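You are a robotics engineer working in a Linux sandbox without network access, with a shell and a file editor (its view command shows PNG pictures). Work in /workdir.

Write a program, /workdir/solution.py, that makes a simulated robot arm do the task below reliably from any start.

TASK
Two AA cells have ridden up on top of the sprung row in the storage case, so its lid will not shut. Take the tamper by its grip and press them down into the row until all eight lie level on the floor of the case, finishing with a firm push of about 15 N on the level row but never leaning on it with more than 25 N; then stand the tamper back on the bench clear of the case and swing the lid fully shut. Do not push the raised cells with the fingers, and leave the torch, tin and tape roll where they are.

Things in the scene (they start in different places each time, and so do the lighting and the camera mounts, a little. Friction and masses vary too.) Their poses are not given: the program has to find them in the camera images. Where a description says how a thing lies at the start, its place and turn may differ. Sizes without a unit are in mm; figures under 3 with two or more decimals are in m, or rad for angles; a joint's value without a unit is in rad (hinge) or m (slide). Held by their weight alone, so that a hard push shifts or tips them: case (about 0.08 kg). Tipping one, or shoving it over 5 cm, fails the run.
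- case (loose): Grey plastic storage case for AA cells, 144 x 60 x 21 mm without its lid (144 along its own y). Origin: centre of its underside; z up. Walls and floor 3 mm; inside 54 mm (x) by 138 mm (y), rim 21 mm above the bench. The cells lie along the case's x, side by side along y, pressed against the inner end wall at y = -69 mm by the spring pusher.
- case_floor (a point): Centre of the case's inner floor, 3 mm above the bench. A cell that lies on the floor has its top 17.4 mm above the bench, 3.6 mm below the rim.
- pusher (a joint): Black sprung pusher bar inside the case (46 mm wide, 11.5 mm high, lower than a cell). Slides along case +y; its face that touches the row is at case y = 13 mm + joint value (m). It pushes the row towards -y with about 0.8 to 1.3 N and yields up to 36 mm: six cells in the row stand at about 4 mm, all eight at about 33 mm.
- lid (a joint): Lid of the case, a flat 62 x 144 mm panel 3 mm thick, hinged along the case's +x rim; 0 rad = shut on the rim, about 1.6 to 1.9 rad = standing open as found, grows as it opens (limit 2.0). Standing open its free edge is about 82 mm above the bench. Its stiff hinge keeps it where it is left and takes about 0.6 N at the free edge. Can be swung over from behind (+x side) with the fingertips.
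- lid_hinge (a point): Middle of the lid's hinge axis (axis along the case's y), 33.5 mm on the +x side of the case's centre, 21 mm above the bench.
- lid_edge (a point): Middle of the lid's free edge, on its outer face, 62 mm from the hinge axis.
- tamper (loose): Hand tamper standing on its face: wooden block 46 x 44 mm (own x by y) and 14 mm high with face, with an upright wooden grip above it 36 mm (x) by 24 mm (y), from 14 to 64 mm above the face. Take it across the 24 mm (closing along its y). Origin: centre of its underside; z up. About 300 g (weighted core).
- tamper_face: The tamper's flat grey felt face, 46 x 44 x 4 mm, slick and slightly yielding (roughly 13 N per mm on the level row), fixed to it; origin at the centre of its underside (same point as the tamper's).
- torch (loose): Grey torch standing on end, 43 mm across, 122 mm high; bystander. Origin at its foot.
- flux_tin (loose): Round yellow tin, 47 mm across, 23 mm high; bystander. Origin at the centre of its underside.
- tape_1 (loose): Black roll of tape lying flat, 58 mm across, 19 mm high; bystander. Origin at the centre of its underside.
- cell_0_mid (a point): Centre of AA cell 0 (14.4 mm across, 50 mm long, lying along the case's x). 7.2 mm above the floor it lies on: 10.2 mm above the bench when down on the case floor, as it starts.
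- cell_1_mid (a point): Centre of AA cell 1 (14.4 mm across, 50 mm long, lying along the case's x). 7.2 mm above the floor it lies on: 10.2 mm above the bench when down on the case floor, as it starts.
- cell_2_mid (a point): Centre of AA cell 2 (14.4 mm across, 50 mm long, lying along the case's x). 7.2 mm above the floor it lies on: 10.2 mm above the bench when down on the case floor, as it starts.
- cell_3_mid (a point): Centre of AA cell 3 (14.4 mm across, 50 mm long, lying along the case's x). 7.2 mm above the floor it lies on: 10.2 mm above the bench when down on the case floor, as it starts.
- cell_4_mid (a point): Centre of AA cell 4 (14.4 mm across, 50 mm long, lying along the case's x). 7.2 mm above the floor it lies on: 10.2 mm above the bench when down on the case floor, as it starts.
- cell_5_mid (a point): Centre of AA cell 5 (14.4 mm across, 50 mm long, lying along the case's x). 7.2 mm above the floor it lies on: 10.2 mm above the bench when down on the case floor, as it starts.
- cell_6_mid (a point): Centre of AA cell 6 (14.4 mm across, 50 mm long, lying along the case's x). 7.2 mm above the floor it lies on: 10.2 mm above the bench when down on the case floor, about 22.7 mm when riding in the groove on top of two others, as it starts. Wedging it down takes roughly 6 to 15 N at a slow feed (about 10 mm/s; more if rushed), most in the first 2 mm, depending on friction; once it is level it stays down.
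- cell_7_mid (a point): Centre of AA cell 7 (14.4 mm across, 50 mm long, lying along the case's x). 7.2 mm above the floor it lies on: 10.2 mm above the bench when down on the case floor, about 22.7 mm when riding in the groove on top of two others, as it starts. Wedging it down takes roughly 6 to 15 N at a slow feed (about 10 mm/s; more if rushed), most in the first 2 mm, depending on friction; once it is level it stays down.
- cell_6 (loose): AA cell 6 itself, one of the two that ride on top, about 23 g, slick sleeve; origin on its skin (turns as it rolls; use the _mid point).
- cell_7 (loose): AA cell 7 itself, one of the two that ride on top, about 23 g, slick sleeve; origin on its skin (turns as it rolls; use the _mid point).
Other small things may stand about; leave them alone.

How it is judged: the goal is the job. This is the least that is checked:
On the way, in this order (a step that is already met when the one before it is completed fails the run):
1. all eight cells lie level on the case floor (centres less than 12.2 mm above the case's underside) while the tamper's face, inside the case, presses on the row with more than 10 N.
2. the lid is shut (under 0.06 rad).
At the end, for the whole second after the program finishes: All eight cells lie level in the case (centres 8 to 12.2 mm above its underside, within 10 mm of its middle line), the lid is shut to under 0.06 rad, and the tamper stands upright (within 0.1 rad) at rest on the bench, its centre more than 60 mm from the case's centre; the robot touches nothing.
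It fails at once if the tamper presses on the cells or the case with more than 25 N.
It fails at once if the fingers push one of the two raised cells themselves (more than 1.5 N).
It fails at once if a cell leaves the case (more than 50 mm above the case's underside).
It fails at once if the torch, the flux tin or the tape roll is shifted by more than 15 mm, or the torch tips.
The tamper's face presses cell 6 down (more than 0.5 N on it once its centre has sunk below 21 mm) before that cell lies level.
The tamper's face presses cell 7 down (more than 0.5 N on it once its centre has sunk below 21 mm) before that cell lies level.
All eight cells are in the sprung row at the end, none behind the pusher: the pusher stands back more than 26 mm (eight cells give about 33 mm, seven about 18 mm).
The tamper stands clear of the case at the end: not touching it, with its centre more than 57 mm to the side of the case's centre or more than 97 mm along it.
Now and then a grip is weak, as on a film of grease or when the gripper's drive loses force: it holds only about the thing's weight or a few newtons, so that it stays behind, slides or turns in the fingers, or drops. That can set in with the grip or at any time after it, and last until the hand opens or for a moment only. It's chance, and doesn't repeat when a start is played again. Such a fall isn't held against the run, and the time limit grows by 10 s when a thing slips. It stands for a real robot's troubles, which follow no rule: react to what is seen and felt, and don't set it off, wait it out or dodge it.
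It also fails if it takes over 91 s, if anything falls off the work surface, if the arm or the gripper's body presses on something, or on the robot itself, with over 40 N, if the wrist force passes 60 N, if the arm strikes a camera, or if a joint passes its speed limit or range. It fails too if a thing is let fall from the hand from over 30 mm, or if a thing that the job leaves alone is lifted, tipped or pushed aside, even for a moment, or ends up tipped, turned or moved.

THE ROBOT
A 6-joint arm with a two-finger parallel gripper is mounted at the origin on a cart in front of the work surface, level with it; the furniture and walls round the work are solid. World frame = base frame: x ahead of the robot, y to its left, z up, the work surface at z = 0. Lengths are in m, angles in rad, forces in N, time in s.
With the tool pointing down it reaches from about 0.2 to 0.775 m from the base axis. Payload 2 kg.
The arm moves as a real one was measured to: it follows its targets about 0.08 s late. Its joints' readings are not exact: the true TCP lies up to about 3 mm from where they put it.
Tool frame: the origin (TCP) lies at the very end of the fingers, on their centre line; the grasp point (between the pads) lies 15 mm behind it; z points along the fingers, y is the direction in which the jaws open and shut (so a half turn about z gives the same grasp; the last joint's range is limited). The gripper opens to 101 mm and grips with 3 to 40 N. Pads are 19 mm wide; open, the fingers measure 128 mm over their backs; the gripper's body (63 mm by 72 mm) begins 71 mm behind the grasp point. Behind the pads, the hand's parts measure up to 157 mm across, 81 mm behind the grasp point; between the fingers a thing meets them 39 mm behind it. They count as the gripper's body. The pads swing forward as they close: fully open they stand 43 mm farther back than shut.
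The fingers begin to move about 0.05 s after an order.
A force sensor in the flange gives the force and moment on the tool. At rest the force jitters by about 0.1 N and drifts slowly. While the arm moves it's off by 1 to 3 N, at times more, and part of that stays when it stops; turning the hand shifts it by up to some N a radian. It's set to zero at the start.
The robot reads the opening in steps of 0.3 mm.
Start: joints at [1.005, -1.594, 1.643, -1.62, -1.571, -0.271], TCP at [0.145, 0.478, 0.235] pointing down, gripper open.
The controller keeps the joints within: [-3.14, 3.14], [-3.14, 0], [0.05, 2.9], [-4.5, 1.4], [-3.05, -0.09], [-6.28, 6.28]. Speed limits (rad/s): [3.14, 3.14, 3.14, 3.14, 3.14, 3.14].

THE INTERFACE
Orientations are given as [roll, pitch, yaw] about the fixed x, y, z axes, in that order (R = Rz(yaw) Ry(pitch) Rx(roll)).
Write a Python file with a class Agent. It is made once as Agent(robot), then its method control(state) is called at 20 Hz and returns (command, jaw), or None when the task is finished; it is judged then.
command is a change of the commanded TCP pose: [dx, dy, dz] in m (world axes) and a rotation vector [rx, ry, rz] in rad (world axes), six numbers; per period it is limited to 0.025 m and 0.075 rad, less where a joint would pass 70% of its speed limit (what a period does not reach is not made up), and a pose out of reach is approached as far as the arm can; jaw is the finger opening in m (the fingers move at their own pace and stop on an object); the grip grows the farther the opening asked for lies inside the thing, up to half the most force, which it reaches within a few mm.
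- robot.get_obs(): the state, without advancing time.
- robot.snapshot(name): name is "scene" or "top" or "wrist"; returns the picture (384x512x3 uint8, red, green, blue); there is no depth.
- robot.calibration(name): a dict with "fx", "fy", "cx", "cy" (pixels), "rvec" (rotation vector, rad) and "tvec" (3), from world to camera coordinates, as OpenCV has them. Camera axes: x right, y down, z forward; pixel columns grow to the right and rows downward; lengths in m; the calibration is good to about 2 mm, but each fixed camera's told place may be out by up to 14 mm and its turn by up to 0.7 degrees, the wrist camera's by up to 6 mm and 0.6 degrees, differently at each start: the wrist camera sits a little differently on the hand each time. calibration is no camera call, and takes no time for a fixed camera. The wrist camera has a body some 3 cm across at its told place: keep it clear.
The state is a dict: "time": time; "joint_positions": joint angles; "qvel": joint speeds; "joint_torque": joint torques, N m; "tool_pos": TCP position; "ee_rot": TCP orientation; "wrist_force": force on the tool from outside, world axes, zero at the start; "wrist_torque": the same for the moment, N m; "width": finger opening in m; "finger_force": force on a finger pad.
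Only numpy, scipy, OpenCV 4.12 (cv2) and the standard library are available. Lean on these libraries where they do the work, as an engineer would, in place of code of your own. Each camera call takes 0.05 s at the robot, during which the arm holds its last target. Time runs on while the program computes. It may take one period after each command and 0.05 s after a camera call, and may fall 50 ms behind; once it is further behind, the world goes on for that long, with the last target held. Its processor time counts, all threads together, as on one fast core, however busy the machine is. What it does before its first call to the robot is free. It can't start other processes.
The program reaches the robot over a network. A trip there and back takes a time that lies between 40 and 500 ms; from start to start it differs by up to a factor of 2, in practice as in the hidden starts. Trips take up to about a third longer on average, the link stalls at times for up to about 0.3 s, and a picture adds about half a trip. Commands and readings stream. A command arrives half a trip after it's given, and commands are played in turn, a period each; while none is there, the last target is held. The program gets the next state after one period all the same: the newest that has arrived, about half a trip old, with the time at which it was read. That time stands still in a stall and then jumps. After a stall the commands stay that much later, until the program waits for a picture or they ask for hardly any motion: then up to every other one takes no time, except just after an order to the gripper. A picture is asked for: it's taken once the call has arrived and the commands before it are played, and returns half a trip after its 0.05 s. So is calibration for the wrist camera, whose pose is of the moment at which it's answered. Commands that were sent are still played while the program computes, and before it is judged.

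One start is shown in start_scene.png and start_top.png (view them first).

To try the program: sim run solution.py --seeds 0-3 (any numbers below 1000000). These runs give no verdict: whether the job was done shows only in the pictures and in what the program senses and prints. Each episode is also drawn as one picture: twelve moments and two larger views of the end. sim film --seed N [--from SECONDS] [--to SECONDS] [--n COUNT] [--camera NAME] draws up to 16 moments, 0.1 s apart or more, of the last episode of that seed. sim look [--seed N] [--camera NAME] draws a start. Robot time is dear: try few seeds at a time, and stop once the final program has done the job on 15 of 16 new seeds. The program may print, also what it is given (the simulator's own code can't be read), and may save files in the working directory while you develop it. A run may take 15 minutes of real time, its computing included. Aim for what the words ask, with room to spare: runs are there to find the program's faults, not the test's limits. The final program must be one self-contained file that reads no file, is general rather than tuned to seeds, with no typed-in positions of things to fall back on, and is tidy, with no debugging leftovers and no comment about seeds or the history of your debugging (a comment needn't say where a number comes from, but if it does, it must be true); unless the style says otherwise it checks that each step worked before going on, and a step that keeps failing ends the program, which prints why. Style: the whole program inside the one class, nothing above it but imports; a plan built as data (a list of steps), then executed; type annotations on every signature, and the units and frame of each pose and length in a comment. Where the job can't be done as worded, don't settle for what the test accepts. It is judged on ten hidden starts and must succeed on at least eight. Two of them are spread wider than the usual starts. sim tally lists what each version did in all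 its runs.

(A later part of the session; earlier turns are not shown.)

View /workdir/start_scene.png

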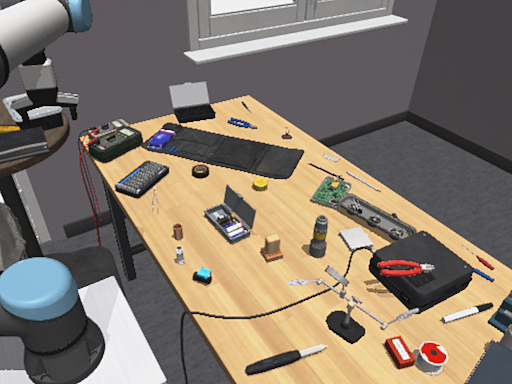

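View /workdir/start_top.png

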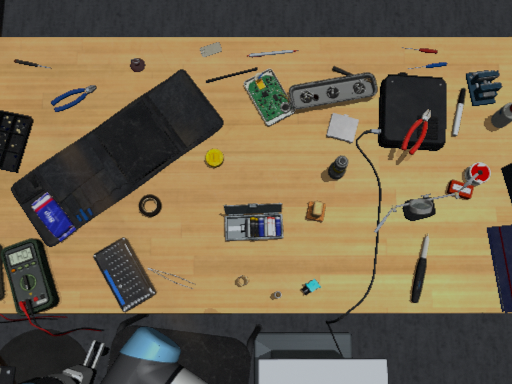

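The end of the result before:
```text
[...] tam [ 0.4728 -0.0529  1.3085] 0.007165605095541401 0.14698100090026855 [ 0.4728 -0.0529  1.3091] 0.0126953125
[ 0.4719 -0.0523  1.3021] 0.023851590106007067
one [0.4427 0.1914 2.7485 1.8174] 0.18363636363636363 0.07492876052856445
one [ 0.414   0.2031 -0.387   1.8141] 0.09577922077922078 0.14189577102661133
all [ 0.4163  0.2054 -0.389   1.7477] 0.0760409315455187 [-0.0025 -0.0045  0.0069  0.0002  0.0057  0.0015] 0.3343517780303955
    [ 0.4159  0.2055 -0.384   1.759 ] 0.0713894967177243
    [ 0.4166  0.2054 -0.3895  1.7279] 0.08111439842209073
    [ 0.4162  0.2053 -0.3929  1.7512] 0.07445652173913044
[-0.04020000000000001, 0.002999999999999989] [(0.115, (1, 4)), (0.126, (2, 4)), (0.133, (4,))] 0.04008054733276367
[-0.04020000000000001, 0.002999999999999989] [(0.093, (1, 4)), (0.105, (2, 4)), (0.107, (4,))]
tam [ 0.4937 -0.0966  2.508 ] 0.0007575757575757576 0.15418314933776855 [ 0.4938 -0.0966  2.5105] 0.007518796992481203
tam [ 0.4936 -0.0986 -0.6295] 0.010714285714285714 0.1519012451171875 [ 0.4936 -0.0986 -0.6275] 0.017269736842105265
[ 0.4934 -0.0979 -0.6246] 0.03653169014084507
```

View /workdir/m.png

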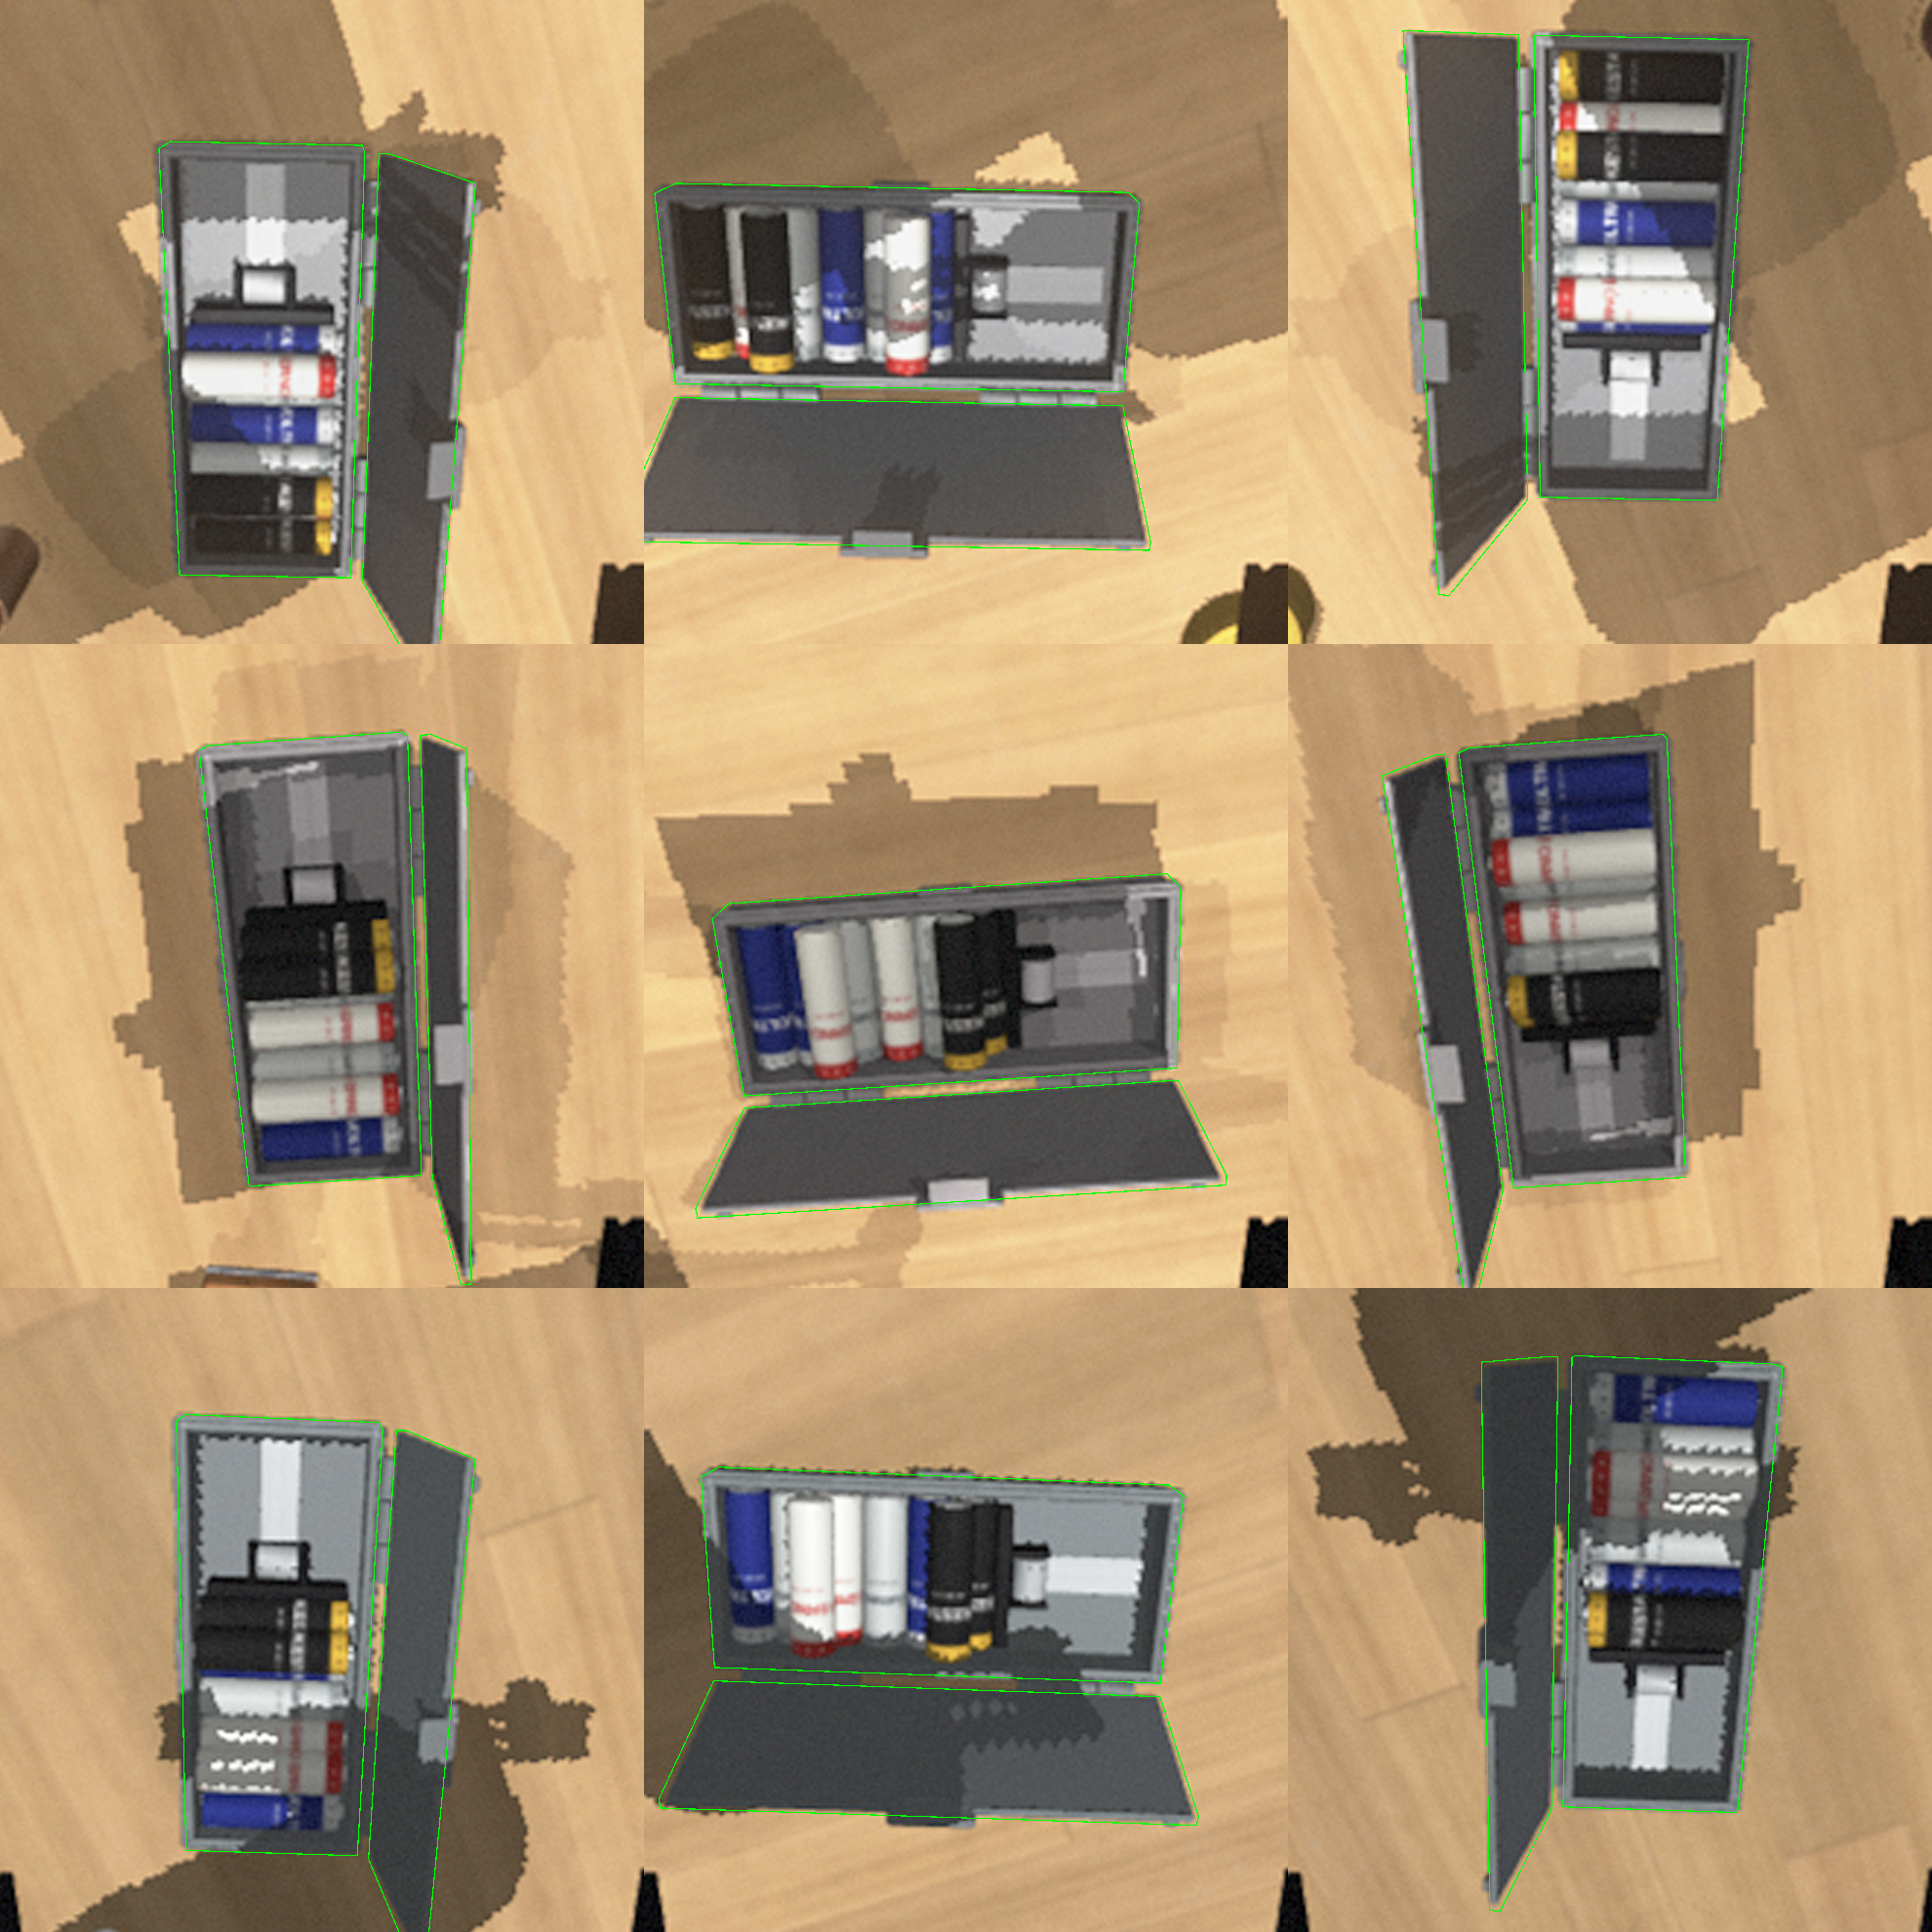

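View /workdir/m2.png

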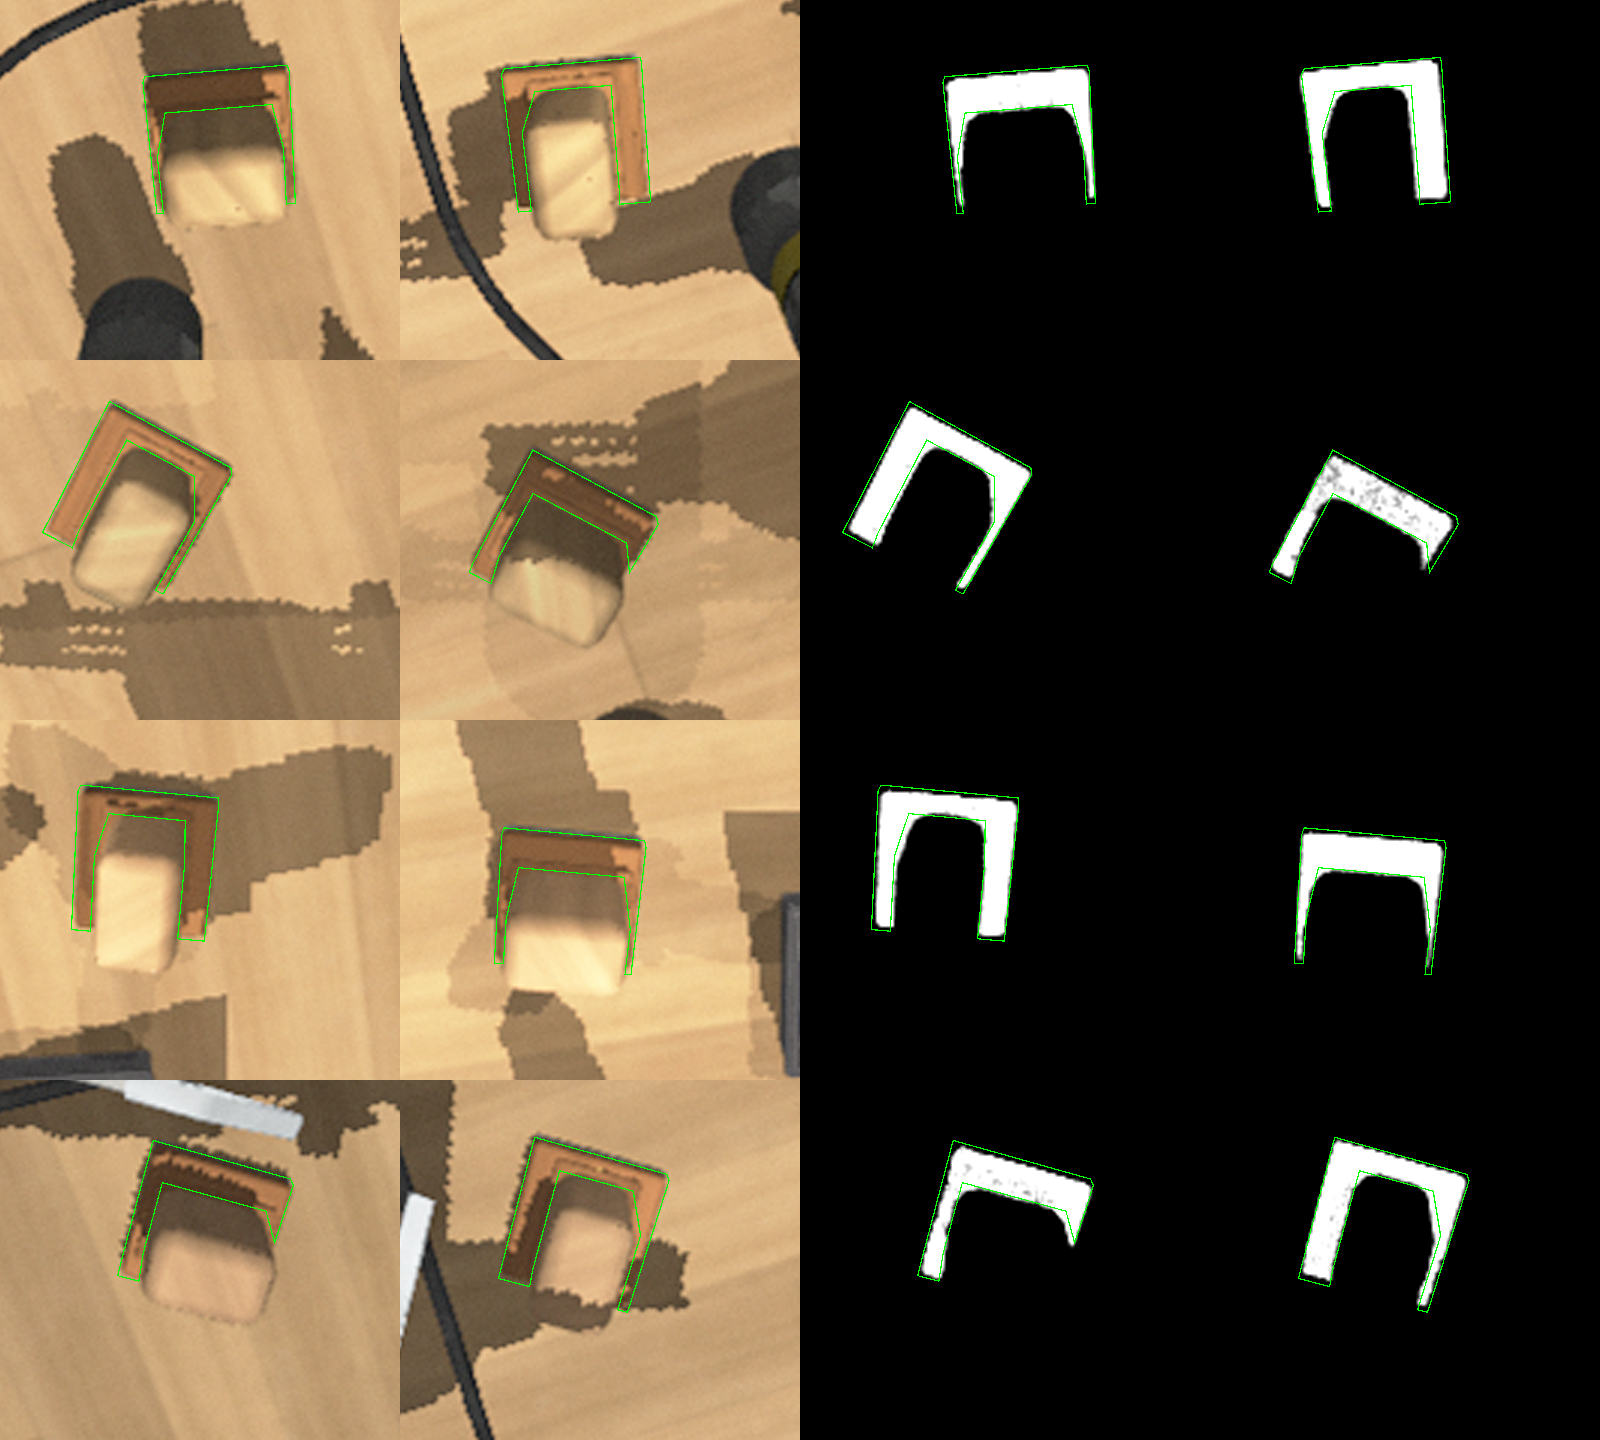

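```bash
cd /workdir; cat > t2.py <<'E'
exec(open('t1.py').read().split('rows=[]')[0])
for f in sorted(glob.glob('d/p6*.pkl')):
    L=pickle.load(open(f,'rb')); A=Agent.__new__(Agent)
    case,tam,tor,_=coarse(L[0][1],L[0][2])
    A.lens=L[2][2]; A.told_mount=np.linalg.inv(A.pose(A.lens['tvec'],A.lens['rvec'])@tool(L[2][3])); A.mount=np.zeros(6)
    V=[A.View(tool(l[3]),A.colours(l[1])) for l in L[2:]]
    c,m=A.fit_case(V[:1],np.r_[case,1.75],(10,4,1.5));c,m=A.fit_case(V[:3],c,(4,2,1),True)
    p,m=A.spot_tamper(V[3],tam)
    def outl(v,i,px):
        s=v[13:]*1e-3
        A.TRAY=((-0.03-s[0],-0.072-s[0],0),(0.03+s[0],0.072+s[0],0.021))
        A.LID=((-0.062-s[1],-0.072-s[2],s[3]),(-0.002-s[4],0.072+s[2],0.003+s[5]))
        A.BLOCK=((-0.023-s[6],-0.022-s[6],0.004+s[7]),(0.023+s[6],0.022+s[6],0.013))
        A.GRIP=((-0.017-s[8],-0.012-s[9],0.014+s[10]),(0.017+s[8],0.012+s[9],0.063+s[11]))
        e=A.eye(V[i],v[7:13])
        return A.case_outline(e,v[:4],px) if i<3 else A.block_outline(e,A.on_bench(v[4:7]),px)
    v=np.r_[c,p,np.zeros(6),np.zeros(12)]; v[7:13]=A.mount*.5
    masks=[A.greyness(x.colour) for x in V[:3]]+[A.redness(x.colour) for x in V[3:]]
    v,m=A.fit(masks,outl,v,np.r_[.03,.03,.3,.3,.03,.03,.3,[.003]*3,[.004]*3,[1]*12],(3,2,1,1,1))
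    print(v[:7],v[7:13],m,'\n',v[13:].round(1), A.told_mount[:3,3],(A.told_mount@A.pose(v[7:10],v[10:13]))[:3,3],A.lens['fx'],A.lens['cx'],A.lens['cy'])
E
OMP_NUM_THREADS=1 python3 t2.py
```

```text
[ 0.5127  0.097  -0.3369  1.8791  0.5517 -0.1073 -0.2594] [-0.0002 -0.0094 -0.0045 -0.0161 -0.0057 -0.0009] 0.02946315120711563 
 [ 2.3 -1.9  1.6  1.  -6.3  0.6 -0.1  0.9  0.1 -0.7 -2.1  6.1] [ 0.0878  0.0024 -0.1753] [ 0.0982  0.0022 -0.1759] 316.40933875408246 251.9530515556803 184.857760356797
[ 0.4605  0.2337 -0.3702  1.8725  0.5551 -0.0477  0.7157] [ 0.0054 -0.001  -0.0001  0.0023  0.0016  0.0002] 0.029617537313432835 
 [ 2.6  0.7  1.4  1.9 -7.1  0.2 -0.2  2.9  0.1 -0.5 -1.3  1.6] [ 0.0877  0.0024 -0.1753] [ 0.0887  0.0078 -0.175 ] 316.40933875408246 251.9530515556803 184.857760356797
[ 0.5227  0.0875 -0.1078  1.625   0.4716 -0.0528  1.3009] [ 0.0027 -0.0078 -0.0035 -0.0181  0.0069  0.001 ] 0.02671503957783641 
 [ 2.6 -0.9  1.6  0.9 -4.6 -0.3 -0.1  2.1  0.5 -0.4 -0.5  8.8] [ 0.0878  0.0024 -0.1753] [ 0.0964  0.005  -0.1756] 316.40933875408246 251.9530515556803 184.857760356797
[ 0.4164  0.2051 -0.3895  1.784   0.4926 -0.0979  2.5041] [-0.0035 -0.0083 -0.0025 -0.0133  0.0093  0.0025] 0.02582382762991128 
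 [ 2.5 -1.4  1.9  1.  -5.3 -0.  -0.1  1.8  0.2 -0.4 -1.9  0.4] [ 0.0877  0.0024 -0.1753] [ 0.0964 -0.0011 -0.1745] 316.40933875408246 251.9530515556803 184.857760356797
```

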